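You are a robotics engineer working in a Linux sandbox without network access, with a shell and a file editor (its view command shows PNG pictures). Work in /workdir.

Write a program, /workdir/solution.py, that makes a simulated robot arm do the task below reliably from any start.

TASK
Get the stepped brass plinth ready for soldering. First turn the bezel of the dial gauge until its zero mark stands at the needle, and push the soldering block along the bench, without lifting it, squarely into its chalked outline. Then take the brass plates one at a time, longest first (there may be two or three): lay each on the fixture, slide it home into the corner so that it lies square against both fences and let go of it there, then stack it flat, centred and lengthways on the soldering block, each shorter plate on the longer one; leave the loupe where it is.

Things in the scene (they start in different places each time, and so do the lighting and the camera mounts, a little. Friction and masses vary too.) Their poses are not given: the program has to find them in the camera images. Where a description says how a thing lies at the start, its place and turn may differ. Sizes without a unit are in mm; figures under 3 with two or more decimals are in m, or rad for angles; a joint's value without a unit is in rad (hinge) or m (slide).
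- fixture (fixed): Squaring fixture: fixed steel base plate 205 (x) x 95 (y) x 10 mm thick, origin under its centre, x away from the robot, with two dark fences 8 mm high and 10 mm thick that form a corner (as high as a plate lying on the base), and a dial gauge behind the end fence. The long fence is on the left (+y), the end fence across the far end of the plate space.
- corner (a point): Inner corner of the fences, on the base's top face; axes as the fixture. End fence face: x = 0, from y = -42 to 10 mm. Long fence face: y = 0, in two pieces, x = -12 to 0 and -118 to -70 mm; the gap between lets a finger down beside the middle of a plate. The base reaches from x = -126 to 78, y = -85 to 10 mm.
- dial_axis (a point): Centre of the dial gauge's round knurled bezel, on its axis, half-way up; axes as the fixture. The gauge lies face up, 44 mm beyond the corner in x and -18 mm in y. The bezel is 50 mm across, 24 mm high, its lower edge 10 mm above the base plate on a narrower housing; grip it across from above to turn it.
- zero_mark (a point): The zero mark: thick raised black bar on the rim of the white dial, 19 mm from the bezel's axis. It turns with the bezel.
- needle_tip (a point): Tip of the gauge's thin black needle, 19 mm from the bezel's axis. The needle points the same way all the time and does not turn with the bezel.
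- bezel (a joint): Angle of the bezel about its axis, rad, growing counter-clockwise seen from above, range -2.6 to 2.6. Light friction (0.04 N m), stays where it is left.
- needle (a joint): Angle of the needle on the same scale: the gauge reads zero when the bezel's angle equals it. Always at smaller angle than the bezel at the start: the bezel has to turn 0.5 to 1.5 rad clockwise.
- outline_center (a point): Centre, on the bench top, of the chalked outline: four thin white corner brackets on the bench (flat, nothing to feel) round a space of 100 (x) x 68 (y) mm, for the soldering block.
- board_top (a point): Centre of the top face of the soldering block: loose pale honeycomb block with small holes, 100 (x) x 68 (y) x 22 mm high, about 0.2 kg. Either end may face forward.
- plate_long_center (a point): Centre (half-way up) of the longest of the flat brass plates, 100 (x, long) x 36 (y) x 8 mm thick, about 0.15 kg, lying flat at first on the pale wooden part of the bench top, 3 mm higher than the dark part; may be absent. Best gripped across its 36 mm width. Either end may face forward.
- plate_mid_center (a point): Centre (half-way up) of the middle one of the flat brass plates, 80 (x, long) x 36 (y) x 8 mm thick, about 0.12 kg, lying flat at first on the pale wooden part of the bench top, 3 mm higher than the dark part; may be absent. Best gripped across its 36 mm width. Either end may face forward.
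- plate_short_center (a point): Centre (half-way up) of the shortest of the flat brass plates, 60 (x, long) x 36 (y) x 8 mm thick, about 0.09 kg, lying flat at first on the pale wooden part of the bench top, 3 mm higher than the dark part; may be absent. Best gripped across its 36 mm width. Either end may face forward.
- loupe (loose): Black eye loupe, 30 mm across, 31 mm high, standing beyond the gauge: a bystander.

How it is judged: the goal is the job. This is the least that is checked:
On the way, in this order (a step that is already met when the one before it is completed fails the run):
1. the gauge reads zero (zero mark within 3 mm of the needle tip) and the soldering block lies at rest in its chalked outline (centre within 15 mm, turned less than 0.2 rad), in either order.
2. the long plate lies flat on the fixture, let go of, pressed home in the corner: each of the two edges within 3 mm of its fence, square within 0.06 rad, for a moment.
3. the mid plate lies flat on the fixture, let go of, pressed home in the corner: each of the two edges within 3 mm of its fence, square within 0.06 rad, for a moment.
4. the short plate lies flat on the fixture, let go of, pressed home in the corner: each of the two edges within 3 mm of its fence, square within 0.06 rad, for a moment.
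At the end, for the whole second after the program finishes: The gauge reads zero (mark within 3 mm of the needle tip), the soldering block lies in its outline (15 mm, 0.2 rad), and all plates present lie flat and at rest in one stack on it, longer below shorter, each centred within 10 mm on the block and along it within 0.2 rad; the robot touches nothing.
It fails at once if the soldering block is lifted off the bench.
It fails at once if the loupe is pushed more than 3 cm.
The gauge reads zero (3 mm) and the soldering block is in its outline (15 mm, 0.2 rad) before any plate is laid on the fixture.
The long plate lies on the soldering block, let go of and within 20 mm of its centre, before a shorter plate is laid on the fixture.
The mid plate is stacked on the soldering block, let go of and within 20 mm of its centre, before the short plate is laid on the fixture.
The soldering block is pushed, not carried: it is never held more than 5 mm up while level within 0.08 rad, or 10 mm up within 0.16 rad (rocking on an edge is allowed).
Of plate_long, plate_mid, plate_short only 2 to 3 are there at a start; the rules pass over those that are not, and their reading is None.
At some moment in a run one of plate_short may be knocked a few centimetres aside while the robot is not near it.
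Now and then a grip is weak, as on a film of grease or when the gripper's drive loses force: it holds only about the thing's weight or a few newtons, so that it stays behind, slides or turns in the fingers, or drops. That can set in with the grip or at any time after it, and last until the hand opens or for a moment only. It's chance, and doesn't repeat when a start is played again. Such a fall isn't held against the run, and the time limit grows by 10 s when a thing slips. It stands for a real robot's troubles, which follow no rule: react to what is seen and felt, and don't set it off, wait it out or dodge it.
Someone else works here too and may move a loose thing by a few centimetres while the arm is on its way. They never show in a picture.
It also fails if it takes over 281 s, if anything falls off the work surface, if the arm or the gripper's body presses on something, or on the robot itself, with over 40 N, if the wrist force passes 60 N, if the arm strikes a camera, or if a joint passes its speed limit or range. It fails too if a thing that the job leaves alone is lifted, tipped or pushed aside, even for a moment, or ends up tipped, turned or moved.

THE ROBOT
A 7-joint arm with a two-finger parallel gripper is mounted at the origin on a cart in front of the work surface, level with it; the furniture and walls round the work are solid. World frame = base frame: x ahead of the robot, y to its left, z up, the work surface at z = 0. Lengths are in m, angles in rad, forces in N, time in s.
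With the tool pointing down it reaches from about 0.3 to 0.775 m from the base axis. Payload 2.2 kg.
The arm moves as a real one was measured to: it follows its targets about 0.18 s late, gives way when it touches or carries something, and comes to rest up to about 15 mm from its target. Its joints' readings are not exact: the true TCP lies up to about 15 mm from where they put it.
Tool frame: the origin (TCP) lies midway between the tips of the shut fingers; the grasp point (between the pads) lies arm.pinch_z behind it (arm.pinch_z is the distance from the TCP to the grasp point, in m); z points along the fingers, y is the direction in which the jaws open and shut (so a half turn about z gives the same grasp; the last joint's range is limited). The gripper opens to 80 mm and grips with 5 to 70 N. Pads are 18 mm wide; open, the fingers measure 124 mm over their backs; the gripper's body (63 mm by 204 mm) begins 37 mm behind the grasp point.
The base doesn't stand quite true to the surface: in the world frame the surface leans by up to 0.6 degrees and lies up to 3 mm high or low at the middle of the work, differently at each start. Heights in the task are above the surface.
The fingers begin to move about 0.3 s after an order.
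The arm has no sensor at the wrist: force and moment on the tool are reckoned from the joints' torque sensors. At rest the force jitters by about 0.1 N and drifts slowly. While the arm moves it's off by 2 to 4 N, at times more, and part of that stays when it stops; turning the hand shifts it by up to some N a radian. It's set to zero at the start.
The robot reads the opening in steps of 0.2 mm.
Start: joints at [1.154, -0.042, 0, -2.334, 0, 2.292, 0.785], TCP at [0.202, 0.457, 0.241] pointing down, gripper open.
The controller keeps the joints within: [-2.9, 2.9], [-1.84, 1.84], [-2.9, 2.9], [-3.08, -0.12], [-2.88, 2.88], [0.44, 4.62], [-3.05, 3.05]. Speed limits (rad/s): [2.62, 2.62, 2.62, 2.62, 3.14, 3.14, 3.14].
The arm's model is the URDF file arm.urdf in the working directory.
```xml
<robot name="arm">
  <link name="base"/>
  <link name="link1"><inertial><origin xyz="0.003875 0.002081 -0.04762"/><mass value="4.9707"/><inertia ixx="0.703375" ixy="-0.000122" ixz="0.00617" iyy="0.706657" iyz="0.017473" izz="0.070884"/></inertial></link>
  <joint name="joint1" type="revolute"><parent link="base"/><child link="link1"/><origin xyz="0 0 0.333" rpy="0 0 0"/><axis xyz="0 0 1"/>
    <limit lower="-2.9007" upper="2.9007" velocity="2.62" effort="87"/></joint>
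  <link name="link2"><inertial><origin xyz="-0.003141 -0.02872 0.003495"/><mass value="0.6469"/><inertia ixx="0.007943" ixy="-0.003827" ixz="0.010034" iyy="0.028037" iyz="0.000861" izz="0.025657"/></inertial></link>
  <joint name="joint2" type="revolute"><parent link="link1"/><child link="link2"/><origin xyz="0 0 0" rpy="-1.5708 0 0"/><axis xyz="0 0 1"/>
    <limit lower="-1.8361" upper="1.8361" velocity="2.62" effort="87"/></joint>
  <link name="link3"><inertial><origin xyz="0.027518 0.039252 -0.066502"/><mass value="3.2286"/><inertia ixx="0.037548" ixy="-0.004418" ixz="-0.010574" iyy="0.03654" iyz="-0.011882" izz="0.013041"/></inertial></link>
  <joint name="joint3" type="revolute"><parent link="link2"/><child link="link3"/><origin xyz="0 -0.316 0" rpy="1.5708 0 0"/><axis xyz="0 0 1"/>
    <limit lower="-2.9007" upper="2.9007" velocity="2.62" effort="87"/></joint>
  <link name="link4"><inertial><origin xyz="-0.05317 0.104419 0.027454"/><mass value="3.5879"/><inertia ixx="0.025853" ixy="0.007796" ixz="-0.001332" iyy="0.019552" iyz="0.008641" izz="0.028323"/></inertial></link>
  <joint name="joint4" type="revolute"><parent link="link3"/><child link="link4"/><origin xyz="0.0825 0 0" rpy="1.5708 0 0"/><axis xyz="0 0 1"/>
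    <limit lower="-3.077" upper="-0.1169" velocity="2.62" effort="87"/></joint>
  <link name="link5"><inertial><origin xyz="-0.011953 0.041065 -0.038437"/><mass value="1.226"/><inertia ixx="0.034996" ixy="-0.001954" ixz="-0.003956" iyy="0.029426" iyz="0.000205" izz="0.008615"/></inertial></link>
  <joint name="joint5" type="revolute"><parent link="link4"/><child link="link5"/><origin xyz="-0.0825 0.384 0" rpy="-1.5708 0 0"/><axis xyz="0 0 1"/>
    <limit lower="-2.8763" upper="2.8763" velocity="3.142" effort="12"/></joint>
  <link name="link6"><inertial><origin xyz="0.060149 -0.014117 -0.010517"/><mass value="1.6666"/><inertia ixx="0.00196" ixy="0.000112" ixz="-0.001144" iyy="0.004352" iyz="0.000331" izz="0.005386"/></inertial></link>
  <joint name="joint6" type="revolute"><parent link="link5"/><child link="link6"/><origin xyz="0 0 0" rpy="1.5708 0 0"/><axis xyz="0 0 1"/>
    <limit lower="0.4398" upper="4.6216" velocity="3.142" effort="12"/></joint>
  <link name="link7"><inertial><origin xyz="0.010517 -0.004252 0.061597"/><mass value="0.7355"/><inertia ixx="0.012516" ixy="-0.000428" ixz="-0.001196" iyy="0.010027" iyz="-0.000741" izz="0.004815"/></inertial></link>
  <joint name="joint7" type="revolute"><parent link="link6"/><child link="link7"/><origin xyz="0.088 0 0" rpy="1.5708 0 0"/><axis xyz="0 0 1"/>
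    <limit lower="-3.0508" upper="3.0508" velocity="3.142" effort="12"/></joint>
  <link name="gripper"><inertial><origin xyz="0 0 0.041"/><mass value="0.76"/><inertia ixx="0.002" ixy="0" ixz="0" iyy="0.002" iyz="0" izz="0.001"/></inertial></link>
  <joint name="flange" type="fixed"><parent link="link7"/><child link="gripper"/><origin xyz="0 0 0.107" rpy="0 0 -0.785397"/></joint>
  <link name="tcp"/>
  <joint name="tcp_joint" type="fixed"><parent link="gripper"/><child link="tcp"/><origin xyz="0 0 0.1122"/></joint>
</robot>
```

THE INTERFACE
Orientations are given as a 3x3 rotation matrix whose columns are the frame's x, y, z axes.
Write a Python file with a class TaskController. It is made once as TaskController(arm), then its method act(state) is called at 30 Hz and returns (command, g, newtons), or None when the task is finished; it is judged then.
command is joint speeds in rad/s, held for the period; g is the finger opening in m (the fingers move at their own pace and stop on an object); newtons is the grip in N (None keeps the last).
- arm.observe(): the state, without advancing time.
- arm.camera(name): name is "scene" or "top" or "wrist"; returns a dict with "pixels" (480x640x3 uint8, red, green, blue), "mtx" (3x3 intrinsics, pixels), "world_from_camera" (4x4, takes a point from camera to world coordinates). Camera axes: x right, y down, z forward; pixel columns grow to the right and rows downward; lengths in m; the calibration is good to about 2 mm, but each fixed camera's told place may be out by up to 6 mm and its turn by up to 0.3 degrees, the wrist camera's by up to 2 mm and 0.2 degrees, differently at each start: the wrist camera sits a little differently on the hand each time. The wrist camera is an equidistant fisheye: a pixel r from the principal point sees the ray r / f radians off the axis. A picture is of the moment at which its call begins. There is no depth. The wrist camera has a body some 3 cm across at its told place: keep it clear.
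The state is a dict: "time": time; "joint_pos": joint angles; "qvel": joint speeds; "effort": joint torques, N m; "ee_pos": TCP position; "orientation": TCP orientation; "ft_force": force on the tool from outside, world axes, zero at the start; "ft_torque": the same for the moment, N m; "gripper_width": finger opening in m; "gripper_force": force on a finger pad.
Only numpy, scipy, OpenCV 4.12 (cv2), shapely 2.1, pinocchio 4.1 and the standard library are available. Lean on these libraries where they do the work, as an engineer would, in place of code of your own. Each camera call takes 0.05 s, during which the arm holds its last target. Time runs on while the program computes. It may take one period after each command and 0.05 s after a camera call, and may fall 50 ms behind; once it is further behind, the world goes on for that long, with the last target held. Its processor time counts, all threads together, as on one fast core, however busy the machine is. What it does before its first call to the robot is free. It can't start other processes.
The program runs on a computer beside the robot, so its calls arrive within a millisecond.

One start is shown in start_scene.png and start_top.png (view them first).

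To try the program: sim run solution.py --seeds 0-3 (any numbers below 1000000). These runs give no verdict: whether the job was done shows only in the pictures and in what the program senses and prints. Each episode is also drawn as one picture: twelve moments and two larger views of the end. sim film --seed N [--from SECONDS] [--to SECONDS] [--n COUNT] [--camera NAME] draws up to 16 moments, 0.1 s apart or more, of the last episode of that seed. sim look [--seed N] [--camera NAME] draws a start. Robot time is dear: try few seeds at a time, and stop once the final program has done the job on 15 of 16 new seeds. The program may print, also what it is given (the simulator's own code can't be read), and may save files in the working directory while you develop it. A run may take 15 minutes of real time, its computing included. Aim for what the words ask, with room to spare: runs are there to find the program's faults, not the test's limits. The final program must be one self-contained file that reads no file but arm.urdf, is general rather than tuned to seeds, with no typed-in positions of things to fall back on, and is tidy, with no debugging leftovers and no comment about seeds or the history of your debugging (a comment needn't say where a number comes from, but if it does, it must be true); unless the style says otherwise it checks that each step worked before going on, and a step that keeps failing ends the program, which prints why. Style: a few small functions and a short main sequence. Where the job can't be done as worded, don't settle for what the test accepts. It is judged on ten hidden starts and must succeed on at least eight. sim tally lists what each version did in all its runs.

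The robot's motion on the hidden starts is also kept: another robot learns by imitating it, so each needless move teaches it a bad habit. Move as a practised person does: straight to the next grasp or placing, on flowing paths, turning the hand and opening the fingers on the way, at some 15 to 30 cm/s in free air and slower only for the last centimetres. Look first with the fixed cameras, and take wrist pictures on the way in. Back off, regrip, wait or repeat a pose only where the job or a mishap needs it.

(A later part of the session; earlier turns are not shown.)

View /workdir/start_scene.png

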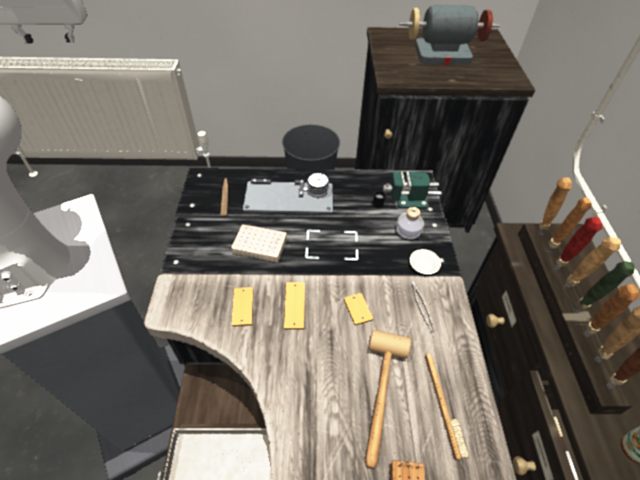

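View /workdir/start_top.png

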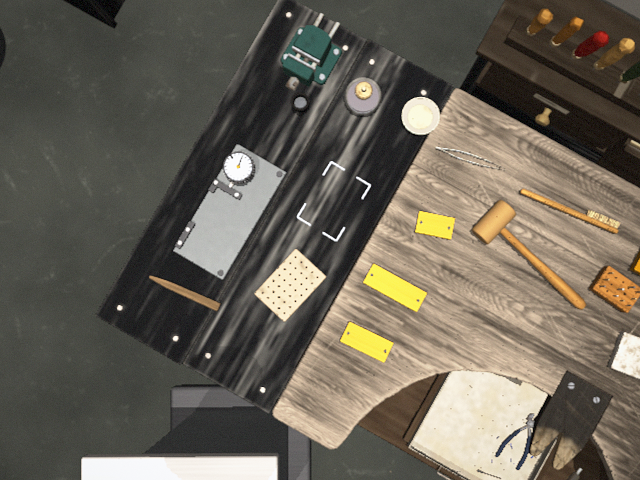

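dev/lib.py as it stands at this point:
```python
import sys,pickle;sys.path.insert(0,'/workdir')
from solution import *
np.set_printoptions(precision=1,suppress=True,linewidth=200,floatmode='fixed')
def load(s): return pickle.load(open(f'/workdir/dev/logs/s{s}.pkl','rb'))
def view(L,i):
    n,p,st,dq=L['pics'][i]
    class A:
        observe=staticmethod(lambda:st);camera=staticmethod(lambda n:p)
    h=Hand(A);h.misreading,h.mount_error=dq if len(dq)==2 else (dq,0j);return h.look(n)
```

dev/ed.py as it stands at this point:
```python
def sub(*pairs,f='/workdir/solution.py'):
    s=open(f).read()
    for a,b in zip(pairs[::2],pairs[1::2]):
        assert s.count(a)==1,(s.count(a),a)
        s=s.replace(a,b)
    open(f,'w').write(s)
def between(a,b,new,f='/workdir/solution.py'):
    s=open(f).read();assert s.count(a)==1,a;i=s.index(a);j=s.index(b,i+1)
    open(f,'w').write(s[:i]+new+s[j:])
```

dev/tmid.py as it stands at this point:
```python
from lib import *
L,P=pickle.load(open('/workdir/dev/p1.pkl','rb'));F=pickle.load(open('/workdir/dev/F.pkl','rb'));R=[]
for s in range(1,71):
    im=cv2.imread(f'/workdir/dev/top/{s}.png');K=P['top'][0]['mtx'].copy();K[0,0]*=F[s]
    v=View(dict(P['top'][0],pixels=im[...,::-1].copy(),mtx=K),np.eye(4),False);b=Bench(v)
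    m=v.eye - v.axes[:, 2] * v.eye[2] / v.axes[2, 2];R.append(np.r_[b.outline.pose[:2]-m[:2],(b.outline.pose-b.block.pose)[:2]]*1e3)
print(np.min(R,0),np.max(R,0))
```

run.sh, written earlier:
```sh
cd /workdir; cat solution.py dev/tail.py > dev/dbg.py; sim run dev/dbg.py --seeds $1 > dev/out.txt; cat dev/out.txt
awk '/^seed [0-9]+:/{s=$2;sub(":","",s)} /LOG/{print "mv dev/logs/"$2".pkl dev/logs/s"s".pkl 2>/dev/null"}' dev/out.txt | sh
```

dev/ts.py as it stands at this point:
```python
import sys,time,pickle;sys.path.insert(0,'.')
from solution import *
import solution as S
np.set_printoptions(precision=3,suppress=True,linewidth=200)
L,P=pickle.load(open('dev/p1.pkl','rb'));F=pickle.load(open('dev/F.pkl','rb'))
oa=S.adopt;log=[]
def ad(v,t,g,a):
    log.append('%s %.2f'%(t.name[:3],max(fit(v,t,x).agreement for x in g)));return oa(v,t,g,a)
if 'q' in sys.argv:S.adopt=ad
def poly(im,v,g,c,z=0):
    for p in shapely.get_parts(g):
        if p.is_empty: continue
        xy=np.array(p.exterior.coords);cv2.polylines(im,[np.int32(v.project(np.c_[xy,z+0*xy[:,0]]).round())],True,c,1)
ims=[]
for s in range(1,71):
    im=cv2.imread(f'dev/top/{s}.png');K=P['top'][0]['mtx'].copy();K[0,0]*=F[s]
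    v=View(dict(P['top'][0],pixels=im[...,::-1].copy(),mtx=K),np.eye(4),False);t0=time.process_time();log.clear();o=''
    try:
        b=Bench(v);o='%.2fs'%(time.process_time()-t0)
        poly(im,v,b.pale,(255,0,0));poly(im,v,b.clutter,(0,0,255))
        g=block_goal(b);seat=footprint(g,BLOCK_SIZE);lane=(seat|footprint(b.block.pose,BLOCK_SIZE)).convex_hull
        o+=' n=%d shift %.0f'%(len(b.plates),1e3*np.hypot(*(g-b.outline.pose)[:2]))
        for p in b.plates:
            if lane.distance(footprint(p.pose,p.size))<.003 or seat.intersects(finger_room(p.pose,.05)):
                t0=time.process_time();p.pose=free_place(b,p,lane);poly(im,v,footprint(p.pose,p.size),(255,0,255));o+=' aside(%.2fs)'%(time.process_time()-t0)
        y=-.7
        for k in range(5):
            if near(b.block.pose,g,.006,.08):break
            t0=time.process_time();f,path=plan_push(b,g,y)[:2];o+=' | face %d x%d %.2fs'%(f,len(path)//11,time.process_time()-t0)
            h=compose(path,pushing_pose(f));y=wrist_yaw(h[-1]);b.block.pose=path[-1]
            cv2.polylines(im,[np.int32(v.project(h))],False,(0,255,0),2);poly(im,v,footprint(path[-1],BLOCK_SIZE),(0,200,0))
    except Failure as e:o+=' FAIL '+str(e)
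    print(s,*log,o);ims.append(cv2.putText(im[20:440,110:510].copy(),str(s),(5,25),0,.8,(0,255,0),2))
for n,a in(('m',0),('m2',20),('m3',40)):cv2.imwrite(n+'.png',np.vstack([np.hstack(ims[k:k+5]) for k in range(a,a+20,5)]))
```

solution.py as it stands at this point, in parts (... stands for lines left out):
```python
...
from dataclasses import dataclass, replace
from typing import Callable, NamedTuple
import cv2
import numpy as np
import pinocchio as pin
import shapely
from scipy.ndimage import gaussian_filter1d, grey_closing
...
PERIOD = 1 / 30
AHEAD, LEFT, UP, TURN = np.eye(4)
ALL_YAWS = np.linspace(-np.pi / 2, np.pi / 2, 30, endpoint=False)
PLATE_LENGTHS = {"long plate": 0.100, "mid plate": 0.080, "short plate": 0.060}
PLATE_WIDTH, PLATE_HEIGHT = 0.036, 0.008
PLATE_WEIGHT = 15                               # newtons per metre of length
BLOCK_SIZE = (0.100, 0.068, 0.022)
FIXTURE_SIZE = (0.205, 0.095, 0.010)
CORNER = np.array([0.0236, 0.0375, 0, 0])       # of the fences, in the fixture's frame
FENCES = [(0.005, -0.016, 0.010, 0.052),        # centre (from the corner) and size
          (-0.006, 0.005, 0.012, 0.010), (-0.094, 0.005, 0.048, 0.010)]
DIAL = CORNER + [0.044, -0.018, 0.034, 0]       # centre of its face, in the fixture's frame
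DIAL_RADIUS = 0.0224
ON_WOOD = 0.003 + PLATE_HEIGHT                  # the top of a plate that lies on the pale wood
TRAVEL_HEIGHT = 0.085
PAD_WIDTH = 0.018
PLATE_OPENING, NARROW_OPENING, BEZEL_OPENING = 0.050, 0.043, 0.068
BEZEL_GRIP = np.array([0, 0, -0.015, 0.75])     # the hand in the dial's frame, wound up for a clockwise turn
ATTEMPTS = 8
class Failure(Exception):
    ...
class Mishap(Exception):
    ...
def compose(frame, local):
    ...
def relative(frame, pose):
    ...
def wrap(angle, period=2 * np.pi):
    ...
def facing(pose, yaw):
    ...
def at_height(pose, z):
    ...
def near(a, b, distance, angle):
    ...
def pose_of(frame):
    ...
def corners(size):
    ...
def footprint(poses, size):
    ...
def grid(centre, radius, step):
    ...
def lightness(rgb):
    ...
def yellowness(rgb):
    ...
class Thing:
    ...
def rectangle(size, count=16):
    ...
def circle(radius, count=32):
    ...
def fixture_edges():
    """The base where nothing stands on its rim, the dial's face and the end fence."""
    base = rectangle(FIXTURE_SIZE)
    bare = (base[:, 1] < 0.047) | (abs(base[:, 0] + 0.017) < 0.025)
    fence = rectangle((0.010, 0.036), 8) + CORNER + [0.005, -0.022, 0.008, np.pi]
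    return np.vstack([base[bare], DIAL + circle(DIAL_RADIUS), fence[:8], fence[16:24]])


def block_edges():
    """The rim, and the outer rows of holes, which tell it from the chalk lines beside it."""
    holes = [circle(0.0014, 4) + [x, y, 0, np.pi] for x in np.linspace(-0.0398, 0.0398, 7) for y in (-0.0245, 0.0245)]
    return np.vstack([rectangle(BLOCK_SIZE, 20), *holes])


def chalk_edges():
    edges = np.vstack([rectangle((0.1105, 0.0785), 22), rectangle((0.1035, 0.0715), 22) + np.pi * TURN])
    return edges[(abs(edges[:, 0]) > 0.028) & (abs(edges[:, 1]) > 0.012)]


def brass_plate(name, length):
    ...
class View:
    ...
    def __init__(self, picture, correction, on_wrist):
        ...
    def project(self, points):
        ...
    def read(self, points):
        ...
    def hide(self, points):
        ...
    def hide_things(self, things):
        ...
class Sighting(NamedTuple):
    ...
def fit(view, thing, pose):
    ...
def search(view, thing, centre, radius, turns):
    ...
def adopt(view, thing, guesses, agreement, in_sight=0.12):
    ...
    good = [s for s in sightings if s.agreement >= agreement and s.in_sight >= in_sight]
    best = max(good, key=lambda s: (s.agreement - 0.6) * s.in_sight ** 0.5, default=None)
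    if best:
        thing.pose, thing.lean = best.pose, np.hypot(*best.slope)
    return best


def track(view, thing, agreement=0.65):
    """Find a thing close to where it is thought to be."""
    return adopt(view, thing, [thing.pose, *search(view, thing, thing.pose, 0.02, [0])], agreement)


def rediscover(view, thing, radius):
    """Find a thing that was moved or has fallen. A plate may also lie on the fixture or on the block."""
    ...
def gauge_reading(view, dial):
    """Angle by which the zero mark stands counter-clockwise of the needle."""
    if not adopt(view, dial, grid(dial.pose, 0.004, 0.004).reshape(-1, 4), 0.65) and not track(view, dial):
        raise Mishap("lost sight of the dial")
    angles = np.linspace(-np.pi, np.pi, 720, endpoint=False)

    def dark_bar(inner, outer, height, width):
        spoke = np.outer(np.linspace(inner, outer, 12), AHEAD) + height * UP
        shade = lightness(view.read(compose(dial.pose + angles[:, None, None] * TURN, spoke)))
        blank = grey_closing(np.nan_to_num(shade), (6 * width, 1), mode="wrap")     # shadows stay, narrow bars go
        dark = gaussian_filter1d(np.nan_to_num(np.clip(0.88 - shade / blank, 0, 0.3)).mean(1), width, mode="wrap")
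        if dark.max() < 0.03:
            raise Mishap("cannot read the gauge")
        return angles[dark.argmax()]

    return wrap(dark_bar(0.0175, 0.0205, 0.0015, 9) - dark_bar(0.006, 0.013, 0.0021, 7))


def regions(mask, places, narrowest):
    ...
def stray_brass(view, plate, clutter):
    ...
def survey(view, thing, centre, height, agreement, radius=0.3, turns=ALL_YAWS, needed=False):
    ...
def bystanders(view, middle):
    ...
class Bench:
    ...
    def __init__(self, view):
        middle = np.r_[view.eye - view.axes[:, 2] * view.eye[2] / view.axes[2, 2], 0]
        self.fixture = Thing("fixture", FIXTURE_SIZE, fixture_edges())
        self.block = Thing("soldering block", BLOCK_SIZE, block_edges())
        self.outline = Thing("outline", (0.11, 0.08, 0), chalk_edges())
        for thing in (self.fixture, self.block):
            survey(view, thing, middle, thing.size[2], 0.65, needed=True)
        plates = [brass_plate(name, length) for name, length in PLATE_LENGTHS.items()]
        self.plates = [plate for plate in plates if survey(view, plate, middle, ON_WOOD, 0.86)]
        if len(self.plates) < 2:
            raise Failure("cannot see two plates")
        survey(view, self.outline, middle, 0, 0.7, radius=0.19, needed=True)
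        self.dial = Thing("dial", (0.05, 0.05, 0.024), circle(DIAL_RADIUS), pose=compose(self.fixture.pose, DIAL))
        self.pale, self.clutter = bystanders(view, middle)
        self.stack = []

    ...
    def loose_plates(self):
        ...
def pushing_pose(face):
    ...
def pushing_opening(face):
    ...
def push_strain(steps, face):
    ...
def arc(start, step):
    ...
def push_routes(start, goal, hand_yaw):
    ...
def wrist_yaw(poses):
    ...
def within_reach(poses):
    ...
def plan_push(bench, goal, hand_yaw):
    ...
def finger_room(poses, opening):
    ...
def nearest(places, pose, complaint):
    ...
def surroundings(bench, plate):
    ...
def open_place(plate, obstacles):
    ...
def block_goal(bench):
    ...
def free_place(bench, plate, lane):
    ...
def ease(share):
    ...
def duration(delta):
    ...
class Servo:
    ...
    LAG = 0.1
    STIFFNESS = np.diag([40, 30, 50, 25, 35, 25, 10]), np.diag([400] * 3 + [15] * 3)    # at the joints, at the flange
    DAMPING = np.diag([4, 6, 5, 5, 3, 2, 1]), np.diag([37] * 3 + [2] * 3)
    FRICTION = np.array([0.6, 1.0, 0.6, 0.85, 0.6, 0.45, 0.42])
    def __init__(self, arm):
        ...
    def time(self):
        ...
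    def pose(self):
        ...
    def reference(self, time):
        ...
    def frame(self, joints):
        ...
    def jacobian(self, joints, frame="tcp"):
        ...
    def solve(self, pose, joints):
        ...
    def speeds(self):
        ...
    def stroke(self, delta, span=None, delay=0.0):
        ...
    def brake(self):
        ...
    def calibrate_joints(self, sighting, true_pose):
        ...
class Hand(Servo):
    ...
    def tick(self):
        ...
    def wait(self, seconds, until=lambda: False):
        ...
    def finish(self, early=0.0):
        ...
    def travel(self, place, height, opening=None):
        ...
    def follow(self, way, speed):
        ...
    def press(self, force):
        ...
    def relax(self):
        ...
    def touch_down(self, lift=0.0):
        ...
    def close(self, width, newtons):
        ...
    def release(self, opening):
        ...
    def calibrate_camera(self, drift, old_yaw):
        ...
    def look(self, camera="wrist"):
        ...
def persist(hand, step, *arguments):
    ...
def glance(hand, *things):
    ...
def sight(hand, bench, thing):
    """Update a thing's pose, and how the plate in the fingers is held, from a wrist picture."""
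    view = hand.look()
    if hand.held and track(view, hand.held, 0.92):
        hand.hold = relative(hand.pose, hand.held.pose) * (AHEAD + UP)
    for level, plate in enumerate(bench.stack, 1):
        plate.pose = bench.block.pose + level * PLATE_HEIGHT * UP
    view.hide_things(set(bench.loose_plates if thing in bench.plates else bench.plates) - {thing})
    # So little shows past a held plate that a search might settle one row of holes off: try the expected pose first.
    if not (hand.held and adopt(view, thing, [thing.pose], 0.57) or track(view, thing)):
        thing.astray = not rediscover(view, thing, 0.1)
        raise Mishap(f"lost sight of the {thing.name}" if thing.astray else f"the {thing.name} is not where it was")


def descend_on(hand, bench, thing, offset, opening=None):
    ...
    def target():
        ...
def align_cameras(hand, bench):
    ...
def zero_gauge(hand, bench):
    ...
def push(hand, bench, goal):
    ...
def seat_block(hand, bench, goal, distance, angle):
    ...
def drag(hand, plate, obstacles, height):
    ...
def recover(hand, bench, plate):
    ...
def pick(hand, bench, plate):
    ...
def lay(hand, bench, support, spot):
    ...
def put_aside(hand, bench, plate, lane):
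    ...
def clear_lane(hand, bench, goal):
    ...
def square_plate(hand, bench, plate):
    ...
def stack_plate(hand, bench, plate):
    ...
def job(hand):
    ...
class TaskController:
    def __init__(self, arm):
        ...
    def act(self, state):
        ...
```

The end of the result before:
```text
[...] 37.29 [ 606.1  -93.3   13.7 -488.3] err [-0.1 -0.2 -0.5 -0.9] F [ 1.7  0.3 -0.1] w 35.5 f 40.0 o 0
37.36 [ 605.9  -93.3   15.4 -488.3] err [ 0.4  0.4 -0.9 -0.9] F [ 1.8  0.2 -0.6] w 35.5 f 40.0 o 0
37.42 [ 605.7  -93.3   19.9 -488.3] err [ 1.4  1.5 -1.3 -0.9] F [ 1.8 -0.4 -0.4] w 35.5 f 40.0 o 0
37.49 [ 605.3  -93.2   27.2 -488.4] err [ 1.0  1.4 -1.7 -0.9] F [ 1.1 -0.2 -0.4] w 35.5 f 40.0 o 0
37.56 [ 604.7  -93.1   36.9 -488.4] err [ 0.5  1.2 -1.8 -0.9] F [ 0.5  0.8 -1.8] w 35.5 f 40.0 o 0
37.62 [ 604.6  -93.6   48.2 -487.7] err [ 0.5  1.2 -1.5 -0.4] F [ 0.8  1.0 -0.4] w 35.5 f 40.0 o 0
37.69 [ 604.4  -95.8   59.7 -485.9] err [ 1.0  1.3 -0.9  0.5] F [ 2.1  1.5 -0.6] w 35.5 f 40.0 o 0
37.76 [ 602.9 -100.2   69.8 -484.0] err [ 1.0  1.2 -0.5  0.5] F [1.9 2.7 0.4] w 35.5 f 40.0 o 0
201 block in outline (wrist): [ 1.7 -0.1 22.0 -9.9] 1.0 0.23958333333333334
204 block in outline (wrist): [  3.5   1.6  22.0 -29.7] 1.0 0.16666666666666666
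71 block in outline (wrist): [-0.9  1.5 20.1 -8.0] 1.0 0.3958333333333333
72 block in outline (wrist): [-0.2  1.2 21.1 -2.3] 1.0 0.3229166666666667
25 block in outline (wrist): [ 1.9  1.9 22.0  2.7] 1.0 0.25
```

```bash
cd /workdir; python3 dev/show.py 204 ev 17 29; python3 dev/show.py 204 t 22.5 25 3
```

```text
== seed 204
17.62   #12 W long plate      ok  [ 595.5  -57.8   89.1 -616.2] d [ 0.1  1.1 -0.8 -2.3] slope [16.4 -1.8] 1.00 0.24 n2
17.62   #12 W fixture         ok  [ 618.0  -85.3    9.7 -600.6] d [ 0.9  0.0 -0.3  3.3] slope [-0.4 -0.4] 0.98 0.52 n1
17.98   #13 W long plate      ok  [ 598.4  -54.4   77.4 -607.6] d [ 0.6  0.8  0.4 -3.4] slope [12.4  9.8] 1.00 0.24 n2
17.98   #13 W fixture         ok  [ 617.8  -85.2    9.2 -599.5] d [-0.1  0.1 -0.5  1.1] slope [-0.3 -0.3] 1.00 0.52 n1
20.69   #14 W long plate      ok  [ 605.8  -53.3   16.5 -601.3] d [-0.3  0.8 -0.3 -1.3] slope [-5.3  2.9] 1.00 0.41 n2
20.69 RES home [-1.5  0.0 -0.6 -1.8]
20.69 >> stack_plate long plate
22.81   #15 W long plate      ok  [ 553.1 -253.1   90.1 -471.3] d [ 0.6  0.9  0.0 -5.6] slope [12.4 22.7] 1.00 0.24 n2
22.81   #15 W soldering block ok  [ 553.3 -266.2   22.8 -482.6] d [  2.7  -2.3   3.0 -24.4] slope [-0.9  0.1] 0.58 0.52 n1
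23.09   #16 W long plate      ok  [ 551.4 -262.9   85.3 -471.6] d [ 0.6  1.0 -0.1 -8.0] slope [13.1 16.2] 1.00 0.24 n2
23.09   #16 W soldering block ok  [ 554.7 -266.7   28.2 -458.9] d [ 1.4 -0.5  5.4 23.7] slope [0.0 0.0] 0.64 0.49 n1
24.94   #17 W long plate      ok  [ 554.7 -265.8   27.1 -461.8] d [ 0.2  1.1 -0.6 -1.1] slope [0.0 0.0] 1.00 0.19 n2
24.94 !! the long plate does not lie centred on the block
24.94 RES stack [-0.4  0.8 -1.1 -3.0] 1.00 0.19
24.94 >> stack_plate long plate
26.16   #18 W long plate      ok  [ 554.7 -266.8   83.3 -465.0] d [ 0.9  0.9  0.6 -8.4] slope [13.2 11.7] 1.00 0.24 n2
26.16   #18 W soldering block ok  [ 555.8 -267.2   31.0 -457.9] d [ 1.1 -0.5  2.8  1.0] slope [-0.0 -0.0] 0.63 0.44 n1
26.41   #19 W long plate      ok  [ 554.8 -266.4   87.4 -463.7] d [ 0.5  1.1  0.1 -7.6] slope [ 9.6 15.3] 1.00 0.24 n2
26.41   #19 W soldering block ok  [ 555.8 -267.2   31.1 -458.5] d [-0.0  0.0  0.2 -0.6] slope [0.1 0.0] 0.64 0.45 n1
28.62   #20 W long plate      ok  [ 556.0 -266.2   27.1 -458.8] d [ 0.1  1.1 -0.6 -1.5] slope [-0.0  0.0] 1.00 0.19 n2
28.62 !! the long plate does not lie centred on the block
28.62 RES stack [-0.2  0.9 -4.1 -0.3] 1.00 0.19
28.62 >> stack_plate long plate
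22.54 [ 565.2 -207.0   85.3 -497.3] err [-0.5  0.5  0.3 -0.9] F [ 0.5 -0.2 -2.0] w 35.5 f 40.0 o 0
22.64 [ 559.6 -229.3   85.5 -482.4] err [-0.5  0.4  0.5 -1.1] F [ 1.6 -1.5 -0.7] w 35.5 f 40.0 o 0
22.74 [ 555.1 -246.3   85.2 -471.1] err [-0.7  0.3  0.2 -1.2] F [ 1.0 -0.4 -0.9] w 35.5 f 40.0 o 0
22.89 [ 551.4 -260.8   85.1 -461.5] err [-0.7 -0.0  0.1 -1.1] F [ 0.7 -0.2 -0.4] w 35.5 f 40.0 o 0
22.99 [ 550.9 -263.7   85.0 -459.9] err [-0.8  0.3  0.7 -0.5] F [0.2 0.5 0.2] w 35.5 f 40.0 o 0
23.09 [ 551.3 -264.2   80.5 -463.6] err [-1.0  0.3  1.3  2.7] F [-0.3  0.5  0.3] w 35.5 f 40.0 o 0
23.24 [ 552.9 -265.8   62.6 -476.1] err [-0.8  0.0  0.8  3.5] F [-0.1 -0.5 -1.3] w 35.5 f 40.0 o 0
23.34 [ 553.5 -266.4   49.7 -476.4] err [-0.5 -0.1  1.2  1.3] F [ 0.4  1.2 -1.2] w 35.5 f 40.0 o 0
23.44 [ 554.2 -266.7   39.3 -469.0] err [-0.4 -0.2  0.5 -0.7] F [ 0.9 -0.2 -1.6] w 35.5 f 40.0 o 0
23.54 [ 554.4 -266.8   33.9 -461.8] err [-0.7 -0.2  0.5 -2.9] F [ 0.2  0.5 -2.7] w 35.5 f 40.0 o 0
23.64 [ 554.5 -266.9   33.4 -460.7] err [-0.6 -0.3 -0.3 -1.8] F [ 0.6  0.1 -2.0] w 35.5 f 40.0 o 0
23.74 [ 554.5 -266.9   32.8 -460.7] err [-0.6 -0.2  0.6 -1.8] F [ 0.6  0.1 -2.2] w 35.5 f 40.0 o 0
23.84 [ 554.5 -266.9   31.5 -460.7] err [-0.6 -0.2  0.2 -1.8] F [ 0.1 -0.7 -1.5] w 35.5 f 40.0 o 0
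23.94 [ 554.7 -267.0   30.1 -460.7] err [-0.3 -0.2  0.6 -1.8] F [ 0.1 -0.6 -0.8] w 35.5 f 40.0 o 0
24.04 [ 554.9 -267.1   28.7 -460.7] err [-0.2 -0.2  0.2 -1.8] F [ 0.5 -0.2 -0.8] w 35.5 f 40.0 o 0
24.14 [ 554.7 -267.0   27.2 -460.7] err [-0.3 -0.2  0.6 -1.8] F [-0.1 -1.0 -0.2] w 35.5 f 40.0 o 0
24.24 [ 554.7 -267.0   26.0 -460.7] err [-0.4 -0.2  0.8 -1.8] F [-0.5 -0.3 -0.1] w 35.5 f 40.0 o 0
24.34 [ 554.9 -267.1   24.6 -460.7] err [-0.1 -0.2  0.3 -1.8] F [-0.7 -0.0 -0.1] w 35.5 f 40.0 o 0
24.44 [ 555.1 -267.1   23.2 -460.7] err [ 0.0 -0.2  0.8 -1.8] F [ 0.1  0.0 -0.4] w 35.5 f 40.0 o 0
24.54 [ 555.1 -267.1   22.8 -460.7] err [ 0.0 -0.2  1.3 -1.8] F [-1.1  0.3  2.5] w 35.5 f 40.0 o 50
24.64 [ 555.1 -267.1   22.8 -460.7] err [ 0.0 -0.2  1.6 -1.8] F [-1.4  0.3  3.2] w 35.5 f 40.0 o 50
24.74 [ 555.1 -267.1   22.8 -460.7] err [ 0.0 -0.2  0.4 -1.8] F [-1.4  0.2  3.1] w 35.5 f 40.0 o 50
24.84 [ 555.1 -267.1   22.8 -460.7] err [ 0.0 -0.2 -0.5 -1.8] F [0.3 0.1 1.2] w 38.9 f 0.0 o 50
24.94 [ 555.1 -267.1   22.8 -460.7] err [ 0.0 -0.2 -0.5 -1.8] F [ 0.3 -0.1  1.1] w 47.4 f 0.0 o 0
```

```bash
cd /workdir; python3 dev/show.py 204 p 15 16 19; python3 -c "
import cv2,numpy as np
a=cv2.imread('m.png');cv2.imwrite('m.png',cv2.resize(np.hstack([a[110:430,130+640*k:430+640*k] for k in range(3)]),None,fx=2.1,fy=2.1,interpolation=cv2.INTER_CUBIC))"; python3 dev/show.py 204 ev 8 12
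```

View /workdir/m.png

```text
== seed 204
9.26   #6 W soldering block ok  [ 520.0 -214.4   20.6 -769.6] d [ 0.3 -0.3 -1.4  6.6] slope [ 0.7 -0.7] 0.98 0.92 n2
9.64   #7 W soldering block ok  [ 519.8 -214.0   20.1 -769.5] d [-0.2  0.4 -0.5  0.1] slope [ 0.5 -0.7] 1.00 0.84 n2
11.86   #8 W soldering block ok  [ 550.6 -263.9   19.7 -458.2] d [ 0.3  0.9 -0.4  1.6] slope [ 0.1 -0.9] 0.99 0.71 n2
11.86 RES block [-0.1  0.9 19.7  1.6]
11.86 >> square_plate long plate
11.86   #9 T long plate      ok  [  370.1  -431.1    11.0 -1349.2] d [0.0 0.1 0.0 0.2] slope [0.0 0.0] 1.00 1.00 n4
```

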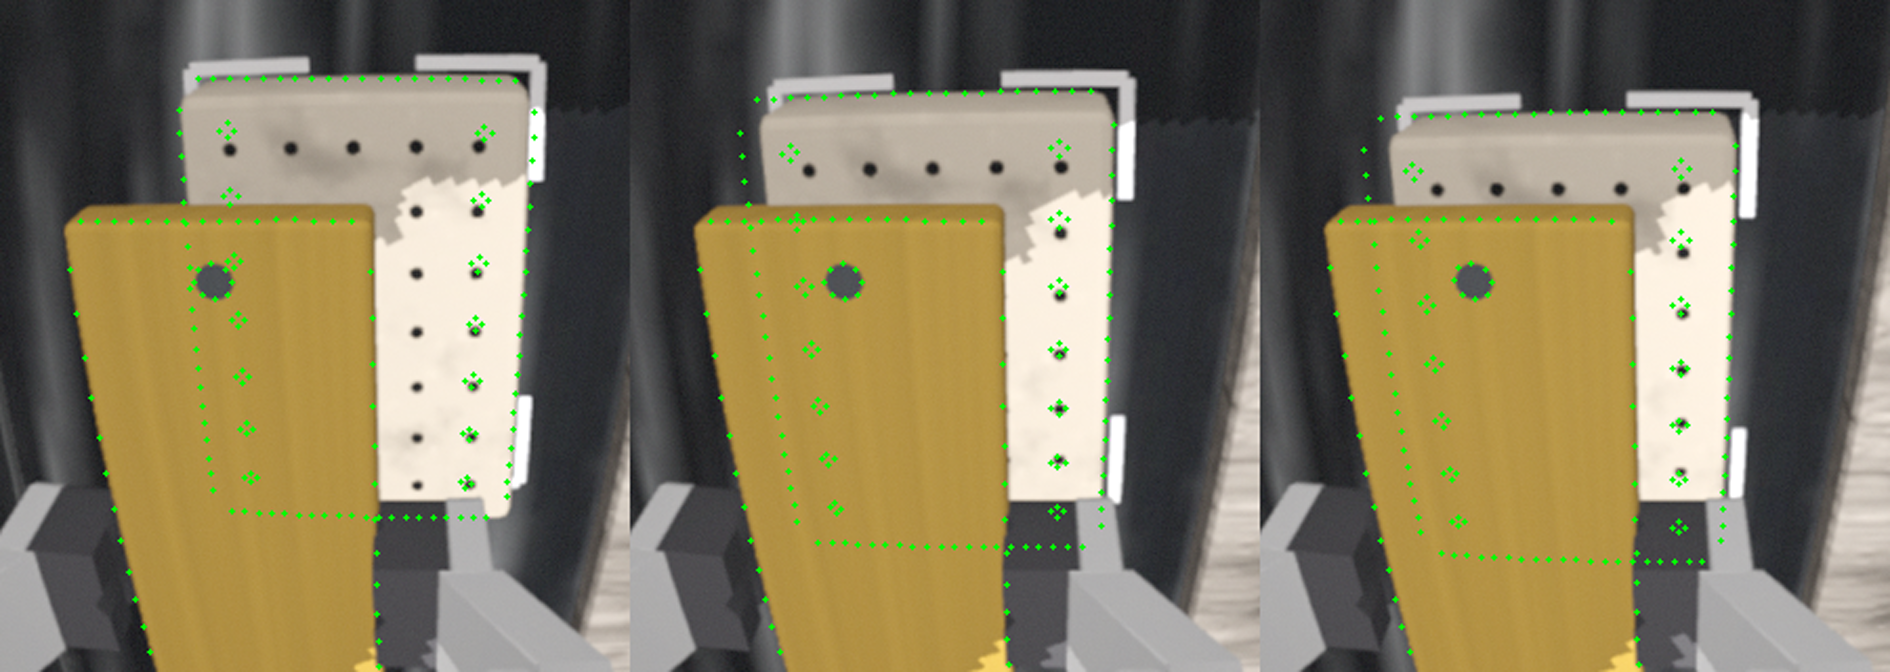

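```bash
cd /workdir/dev; cat > tb2.py <<'E'
from lib import *
import time
def holes(kind):
    return np.vstack([circle(0.0014, 4) + [x, y, 0, np.pi] for x in np.linspace(-0.0398, 0.0398, 7) for y in np.linspace(-0.0245, 0.0245,5) if kind=='all' or abs(y)>.02 or kind=='ring' and abs(x)>.03])
def model(kind,sk):
    h=holes(kind);return Thing('b',BLOCK_SIZE,np.vstack([rectangle(BLOCK_SIZE,20),h]),skirt=np.repeat([sk,0],[80,len(h)]))
H=Thing('h',BLOCK_SIZE,holes('all'));rng=np.random.default_rng(0);R={}
for s in (25,40,8,12,20,21,52,70,71,72,74,201,204):
    L=load(s);stack=[];held=None;cur=None;base=None;n=0
    for e in L['ev']:
        if e[1]=='>>' and 'stack_plate' in str(e):
            nm=[k for k in PLATE_LENGTHS if k in str(e)][0]
            if cur and cur!=nm:stack.append(cur)
            cur=nm
        if e[1]=='see' and 'plate' in e[4]:held=(e[2],replace(brass_plate(e[4],PLATE_LENGTHS[e[4]]),pose=e[6][0] if e[5] else e[7]))
        if e[1]=='see' and e[4]=='soldering block' and e[3]=='W' and e[7] is not None and e[8]<=2 and cur and n<6:
            n+=1;base=e[7] if base is None else base
            v=view(L,e[2]);v.hide_things([replace(brass_plate(k,PLATE_LENGTHS[k]),pose=e[7]+.008*j*UP) for j,k in enumerate(stack,1)]+[held[1]])
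            t=adopt(v,H,grid(base,.004,.002).reshape(-1,4),0,0);t=fit(v,model('all',np.nan),t.pose) if stack else t
            print(s,e[2],len(stack),(t.pose-base)*1e3,'%.2f'%t.agreement)
            for k in range(10):
                p=t.pose+rng.uniform(-1,1,4)*[.0035,.0035,.002,.01]
                for kind in ('rows','ring','all'):
                  for sk in (0,np.nan,.0215):
                    T=model(kind,sk)
                    for g in (0,.003):
                        t0=time.process_time();r=adopt(v,T,grid(p,g,.003).reshape(-1,4),0,0);d=abs(r.pose-t.pose)
                        R.setdefault((kind,str(sk),g),[]).append((r.agreement,np.hypot(*d[:2])>.0025 or d[2]>.004 or d[3]>.02,time.process_time()-t0,r.in_sight))
for k,r in R.items():
    r=np.array(r);bad=r[:,1]>0
    print(k,len(r),'bad',bad.sum(),'bad accepted',(bad&(r[:,0]>=.65)).sum(),'lost',(r[:,0]<.65).sum(),'ms %.0f'%(1e3*r[:,2].mean()),'min sight %.2f'%r[:,3].min())
E
cd ..; OMP_NUM_THREADS=1 python3 dev/tb2.py
```

```text
25 15 0 [ 0.3  0.4 -2.9 -3.4] 0.97
25 16 0 [ 0.1  0.3 -2.6 -0.5] 1.00
25 24 1 [ 0.6 -0.3 -1.8 -2.3] 0.99
25 25 1 [ 0.5 -0.5 -1.3 -0.9] 0.94
40 22 0 [-3.3  2.8 -2.2  2.1] 0.78
40 23 0 [-2.9  4.7 -2.6 -1.2] 1.00
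40 24 0 [-2.6  4.5 -2.1 -2.0] 1.00
40 35 1 [-2.4  2.6 -0.1  6.9] 0.71
40 36 1 [-2.9  4.1 -1.9 -3.2] 0.98
8 16 0 [-0.7  3.4 -2.3 -4.1] 0.73
8 17 0 [ 0.0  5.0 -2.2 -3.1] 1.00
8 24 1 [0.7 3.0 0.2 9.2] 0.68
8 25 1 [ 0.3  4.1 -0.8 -1.3] 0.94
8 33 2 [ 0.5  3.1 -0.2  8.0] 0.72
8 34 2 [ 0.1  4.1 -1.0 -1.2] 0.90
12 16 0 [ 0.4  1.5 -2.0  3.9] 0.99
12 17 0 [ 0.8  1.8 -1.4  2.1] 1.00
12 24 1 [ 0.8  1.1 -1.2  2.9] 0.85
12 25 1 [ 0.8  1.5 -0.7  2.8] 0.98
12 33 2 [ 0.8  1.1 -1.0  1.1] 0.84
12 34 2 [ 0.8  1.5 -1.1  3.0] 0.98
20 23 0 [-1.5  0.5 -1.4 -0.7] 1.00
20 24 0 [-2.1  0.4 -0.9  6.3] 1.00
20 32 1 [-1.4 -0.1  0.3  1.5] 0.84
20 33 1 [-1.8 -0.0  0.2  1.4] 0.96
20 41 2 [-1.4 -0.0  0.3 -2.1] 0.92
20 42 2 [-2.0 -0.1  0.4  5.3] 0.93
21 19 0 [-0.4  0.7 -1.9 -3.8] 0.99
21 20 0 [-0.3  0.8 -1.2  2.8] 1.00
21 27 1 [-0.1  0.2 -1.4 -1.7] 0.91
21 28 1 [-0.2  0.6 -1.0 -0.8] 1.00
21 36 2 [-0.1  0.4 -1.5 -0.4] 0.84
21 37 2 [-0.1  0.6 -1.1 -1.8] 0.98
52 17 0 [ -2.2  -1.6  -3.0 -17.3] 0.76
52 18 0 [-2.4 -1.2 -2.2 -2.1] 0.98
52 26 1 [-1.0 -2.9  1.5 -3.1] 0.78
52 27 1 [-1.8 -1.8 -0.3 -1.1] 0.81
70 15 0 [ 3.0  1.6 -2.5 -3.1] 1.00
70 16 0 [ 2.8  1.8 -3.3  0.7] 1.00
70 24 1 [ 2.9  1.0 -1.9  1.2] 0.81
70 25 1 [ 2.8  1.3 -2.5 -0.6] 0.98
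70 33 2 [ 2.9  1.0 -1.9 -1.0] 0.84
70 34 2 [ 2.8  1.4 -2.5 -0.3] 0.97
71 15 0 [-1.7  1.5 -1.5  0.7] 1.00
71 16 0 [-1.5  1.5 -0.7  3.0] 1.00
71 24 1 [-1.5  1.2 -0.4 -1.9] 0.96
71 25 1 [-1.4  0.9  0.0  2.6] 1.00
71 33 2 [-1.5  1.2 -0.5 -3.0] 0.98
71 34 2 [-1.7  1.1  0.0  3.0] 0.92
72 19 0 [-1.5 -0.1 -1.5 -3.2] 1.00
72 20 0 [-1.6  0.0 -1.2 -0.2] 1.00
72 28 1 [-1.1 -0.5  0.3 -0.5] 0.83
72 29 1 [-1.3 -0.5  0.1 -2.4] 0.96
74 33 0 [-1.8  3.9 -2.3 -6.0] 0.93
74 33 0 [-1.8  3.9 -2.3 -6.0] 0.93
74 34 0 [-2.9  5.1 -2.8  7.9] 1.00
74 52 1 [-0.3  2.4  3.2  5.8] 0.51
74 52 1 [-0.3  2.4  3.2  5.8] 0.51
74 53 1 [-1.7  4.1  0.5  2.4] 0.88
201 19 0 [ 1.5  1.5 -1.7 -1.5] 0.97
201 20 0 [ 1.5  1.8 -2.7  2.3] 1.00
201 28 1 [ 1.5  1.1 -1.6  6.9] 0.88
201 29 1 [ 1.4  1.4 -1.7  0.6] 0.92
204 15 0 [-1.5 -0.6 -2.2 -1.1] 0.97
204 16 0 [-1.5 -0.8 -0.6  0.1] 0.93
204 18 0 [-2.5 -0.2 -3.6 -2.1] 0.95
204 19 0 [-2.0 -0.6 -1.1  9.4] 0.95
204 21 0 [-2.0 -0.4 -2.1 -0.7] 1.00
204 22 0 [-1.9 -0.5 -2.6 -3.4] 0.95
('rows', '0', 0) 690 bad 119 bad accepted 23 lost 167 ms 2 min sight 0.38
('rows', '0', 0.003) 690 bad 50 bad accepted 34 lost 92 ms 19 min sight 0.24
('rows', 'nan', 0) 690 bad 76 bad accepted 28 lost 68 ms 2 min sight 0.26
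('rows', 'nan', 0.003) 690 bad 32 bad accepted 31 lost 20 ms 19 min sight 0.24
('rows', '0.0215', 0) 690 bad 184 bad accepted 26 lost 189 ms 2 min sight 0.37
('rows', '0.0215', 0.003) 690 bad 46 bad accepted 23 lost 76 ms 19 min sight 0.32
('ring', '0', 0) 690 bad 119 bad accepted 27 lost 141 ms 2 min sight 0.33
('ring', '0', 0.003) 690 bad 31 bad accepted 31 lost 67 ms 21 min sight 0.21
('ring', 'nan', 0) 690 bad 62 bad accepted 19 lost 65 ms 3 min sight 0.22
('ring', 'nan', 0.003) 690 bad 21 bad accepted 20 lost 20 ms 22 min sight 0.23
('ring', '0.0215', 0) 690 bad 173 bad accepted 13 lost 195 ms 3 min sight 0.31
('ring', '0.0215', 0.003) 690 bad 40 bad accepted 26 lost 66 ms 22 min sight 0.28
('all', '0', 0) 690 bad 101 bad accepted 13 lost 135 ms 3 min sight 0.24
('all', '0', 0.003) 690 bad 16 bad accepted 16 lost 63 ms 27 min sight 0.15
('all', 'nan', 0) 690 bad 78 bad accepted 35 lost 64 ms 3 min sight 0.16
('all', 'nan', 0.003) 690 bad 25 bad accepted 24 lost 20 ms 27 min sight 0.16
('all', '0.0215', 0) 690 bad 169 bad accepted 14 lost 190 ms 3 min sight 0.23
('all', '0.0215', 0.003) 690 bad 49 bad accepted 30 lost 71 ms 27 min sight 0.20
```

```bash
cd /workdir/dev; python3 - <<'E'
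s=open('tb2.py').read()
s=s.replace("for kind in ('rows','ring','all')","for kind in ('rows','ring')").replace("for sk in (0,np.nan,.0215)","for sk in (np.nan,)").replace("for g in (0,.003)","for g in (.003,.004)").replace("grid(p,g,.003)","grid(p,g,g)")
s=s.replace("            print(s,e[2],len(stack)","            0 and print(s,e[2],len(stack)").replace("r.in_sight))\n","r.in_sight,np.hypot(*d[:2])*1e3,d[2]*1e3,d[3]*1e3))\n")
s+="    print('   err 95/99/100%',*np.percentile(r[r[:,0]>=.65,4:],[95,99,100],axis=0))\n"
s+='''
R={}
for s in (25,40,8,12,20,21,70,71,72,73,74,201,204):
    L=load(s);cur=None
    for e in L['ev']:
        if e[1]=='>>':cur=e[2]
        if e[1]=='see' and e[4]=='soldering block' and e[3]=='W' and cur=='push' and e[5]:
            v=view(L,e[2])
            for k in range(10):
                p=e[6][0]+rng.uniform(-1,1,4)*[.004,.004,.003,.02]
                for sk in (0,np.nan):
                  for g in (0,1):
                    T=model('rows',sk);T.pose=p;r=g and adopt(v,T,grid(p,.003,.003).reshape(-1,4),.9) or track(v,T);d=abs(T.pose-e[6][0])
                    R.setdefault((str(sk),g),[]).append((r is None,bool(r) and (np.hypot(*d[:2])>.0025 or d[2]>.004 or d[3]>.02)))
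for k,r in R.items():print('push',k,len(r),'lost,bad',np.sum(r,0))
'''
open('tb3.py','w').write(s)
E
cd ..; OMP_NUM_THREADS=1 python3 dev/tb3.py
```

```text
('rows', 'nan', 0.003) 690 bad 32 bad accepted 31 lost 20 ms 19 min sight 0.24
   err 95/99/100% [ 1.5  3.1 15.3] [ 2.1  4.2 22.2] [13.4  4.9 23.7]
('rows', 'nan', 0.004) 690 bad 40 bad accepted 38 lost 20 ms 19 min sight 0.25
   err 95/99/100% [ 1.7  2.7 12.8] [12.5  4.2 21.3] [13.4  5.0 22.9]
('ring', 'nan', 0.003) 690 bad 21 bad accepted 20 lost 20 ms 21 min sight 0.23
   err 95/99/100% [ 1.3  3.1 16.2] [ 1.8  4.2 20.0] [13.4  4.5 23.1]
('ring', 'nan', 0.004) 690 bad 27 bad accepted 25 lost 20 ms 21 min sight 0.23
   err 95/99/100% [ 1.6  3.2 15.3] [12.5  4.1 18.9] [13.4  5.1 22.2]
push ('0', 0) 570 lost,bad [0 1]
push ('0', 1) 570 lost,bad [0 0]
push ('nan', 0) 570 lost,bad [0 1]
push ('nan', 1) 570 lost,bad [0 0]
```

```bash
cd /workdir; sed -i 's/for g in (.003,.004)/for g in (.0015,.002,.0025)/; /^R={}$/,$d' dev/tb3.py; echo "    print('   aliased',((r[:,0]>=.65)&(r[:,4]>6)).sum())" >> dev/tb3.py; OMP_NUM_THREADS=1 python3 dev/tb3.py
```

```text
('rows', 'nan', 0.0015) 690 bad 32 bad accepted 32 lost 20 ms 20 min sight 0.26
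   err 95/99/100% [ 1.3  3.3 13.4] [ 2.0  4.4 21.5] [12.8  5.1 22.8]
   aliased 2
('rows', 'nan', 0.002) 690 bad 29 bad accepted 28 lost 20 ms 19 min sight 0.26
   err 95/99/100% [ 1.4  3.0 14.3] [ 1.9  4.3 21.7] [12.0  4.5 24.6]
   aliased 2
('rows', 'nan', 0.0025) 690 bad 27 bad accepted 26 lost 20 ms 19 min sight 0.25
   err 95/99/100% [ 1.3  3.2 13.3] [ 2.0  4.3 21.6] [12.6  4.7 23.4]
   aliased 3
('ring', 'nan', 0.0015) 690 bad 26 bad accepted 26 lost 20 ms 22 min sight 0.23
   err 95/99/100% [ 1.3  3.2 16.2] [ 1.7  4.2 21.1] [12.8  4.3 23.3]
   aliased 2
('ring', 'nan', 0.002) 690 bad 23 bad accepted 22 lost 20 ms 22 min sight 0.23
   err 95/99/100% [ 1.3  3.0 16.5] [ 1.7  4.2 20.7] [11.7  4.2 23.1]
   aliased 1
('ring', 'nan', 0.0025) 690 bad 17 bad accepted 16 lost 20 ms 22 min sight 0.23
   err 95/99/100% [ 1.3  3.2 16.4] [ 1.7  4.2 19.9] [12.2  4.3 23.4]
   aliased 1
```

```bash
cd /workdir/dev; python3 - <<'E'
from ed import *
between('def block_edges():','def chalk_edges','''def soldering_block():
    """Its outer holes tell it from the chalk lines. A rim that faces the camera is easily mixed up with its foot."""
    rim = rectangle(BLOCK_SIZE, 20)
    holes = np.vstack([circle(0.0014, 4) + [x, y, 0, np.pi] for x in np.linspace(-0.0398, 0.0398, 7)
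                       for y in np.linspace(-0.0245, 0.0245, 5) if abs(x) > 0.03 or abs(y) > 0.02])
    skirt = np.repeat([np.nan, 0], [len(rim), len(holes)])
    return Thing("soldering block", BLOCK_SIZE, np.vstack([rim, holes]), skirt=skirt)


''')
sub('Thing("soldering block", BLOCK_SIZE, block_edges())','soldering_block()',
'''def track(view, thing, agreement=0.65):
''','''def confirm(view, thing, leeway):
    """Find a thing where it should be, when so little of it shows that a search could settle on the wrong edges."""
    return adopt(view, thing, grid(thing.pose, leeway, leeway).reshape(-1, 4), 0.65)


def track(view, thing, agreement=0.65):
''',
'    if not adopt(view, dial, grid(dial.pose, 0.004, 0.004).reshape(-1, 4), 0.65) and not track(view, dial):',
'    if not (confirm(view, dial, 0.004) or track(view, dial)):',
'''    # So little shows past a held plate that a search might settle one row of holes off: try the expected pose first.
    if not (hand.held and adopt(view, thing, [thing.pose], 0.57) or track(view, thing)):''',
'''    if not (hand.held and confirm(view, thing, 0.0025) or track(view, thing)):''')
E
cd ..; sed -i 's/block_edges()/soldering_block().edges/' dev/show.py dev/truth.py; awk 'length>120' solution.py
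sed -i 's/def ad(v,t,g,a):/def ad(v,t,g,a,*k):/' dev/ts.py; OMP_NUM_THREADS=1 python3 dev/ts.py q > dev/ts.txt; grep -c face dev/ts.txt; grep FAIL dev/ts.txt; grep -o 'sol [0-9.]*' dev/ts.txt | sort | head -4; python3 dev/tmid.py; sh dev/run.sh 204,40; python3 dev/show.py 204,40 res
```

```text
69
3 fix 0.98 sol 1.00 lon 0.00 mid 1.00 sho 1.00 out 1.00 lou 1.00 lou 0.88 lou 0.34 0.64s FAIL the fixture stands on the outline, so the block cannot go into it
sol 0.97
sol 0.98
sol 0.98
sol 0.99
[   5.7  -23.5   -0.1 -179.2] [ 67.7  34.8 154.0   5.7]
seed 204: ran (39.81 s, 0.71 s of it while the program computed)
  peaks (forces smoothed over 0.04 s; joint_speed as a share of its limit): {'wrist_N': 15.9, 'joint_speed': 0.47}
  printed:
    LOG fb44e299
seed 40: ran (44.68 s, 0.79 s of it while the program computed)
  peaks (forces smoothed over 0.04 s; joint_speed as a share of its limit): {'wrist_N': 15.99, 'joint_speed': 0.66}
  printed:
    4.5 s: cannot read the gauge
    LOG e02b962a
seed 40 drawn, picture: /workdir/pics/film_45_40.png
seed 204 drawn, picture: /workdir/pics/film_45_204.png
2 run
== seed 204
4.42 gauge 2 1.126
6.93 gauge 3 0.0
7.52 gauge 4 0.0
11.78 RES block [ 0.1  1.0 19.7  0.7]
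20.54 RES home [-1.5  0.2 -0.6 -1.1]
24.23 RES stack [-0.5  1.2  7.2 -2.8] 1.00 0.19
32.73 RES home [-1.1  0.1 -0.2 -2.6]
37.66 RES stack [-2.8  0.9 16.4 -1.0] 1.00 0.19
== seed 40
4.47 !! cannot read the gauge
4.72 gauge 3 1.073
7.17 gauge 4 -0.009
7.76 gauge 5 -0.017
9.47   #7 W soldering block ok  [ 505.7 -222.9   23.4 1204.0] d [-5.8  3.8  1.4  4.1] slope [-0.6  0.1] 0.75 0.88 n2
12.71 RES block [ -19.7  -35.4   25.6 -313.4]
18.38 RES block [-2.2 -0.7 25.3  1.7]
27.21 RES home [-0.4 -0.7  2.3 -0.9]
29.26   #20 W soldering block ok  [ 549.4 -264.4   22.4 -456.2] d [-1.7  1.8 -2.9  9.1] slope [-0.1  0.0] 0.72 0.38 n9
30.49 RES stack [-0.8  0.6  9.6  6.7] 1.00 0.19
37.86 RES home [ 0.0 -1.0  2.0 -2.1]
41.36   #32 W soldering block ok  [ 550.4 -264.3   25.2 -453.5] d [ 0.8 -1.7  2.2  8.0] slope [0.6 0.0] 0.73 0.34 n9
42.52 RES stack [-2.7  0.2 17.7  6.0] 1.00 0.20
```

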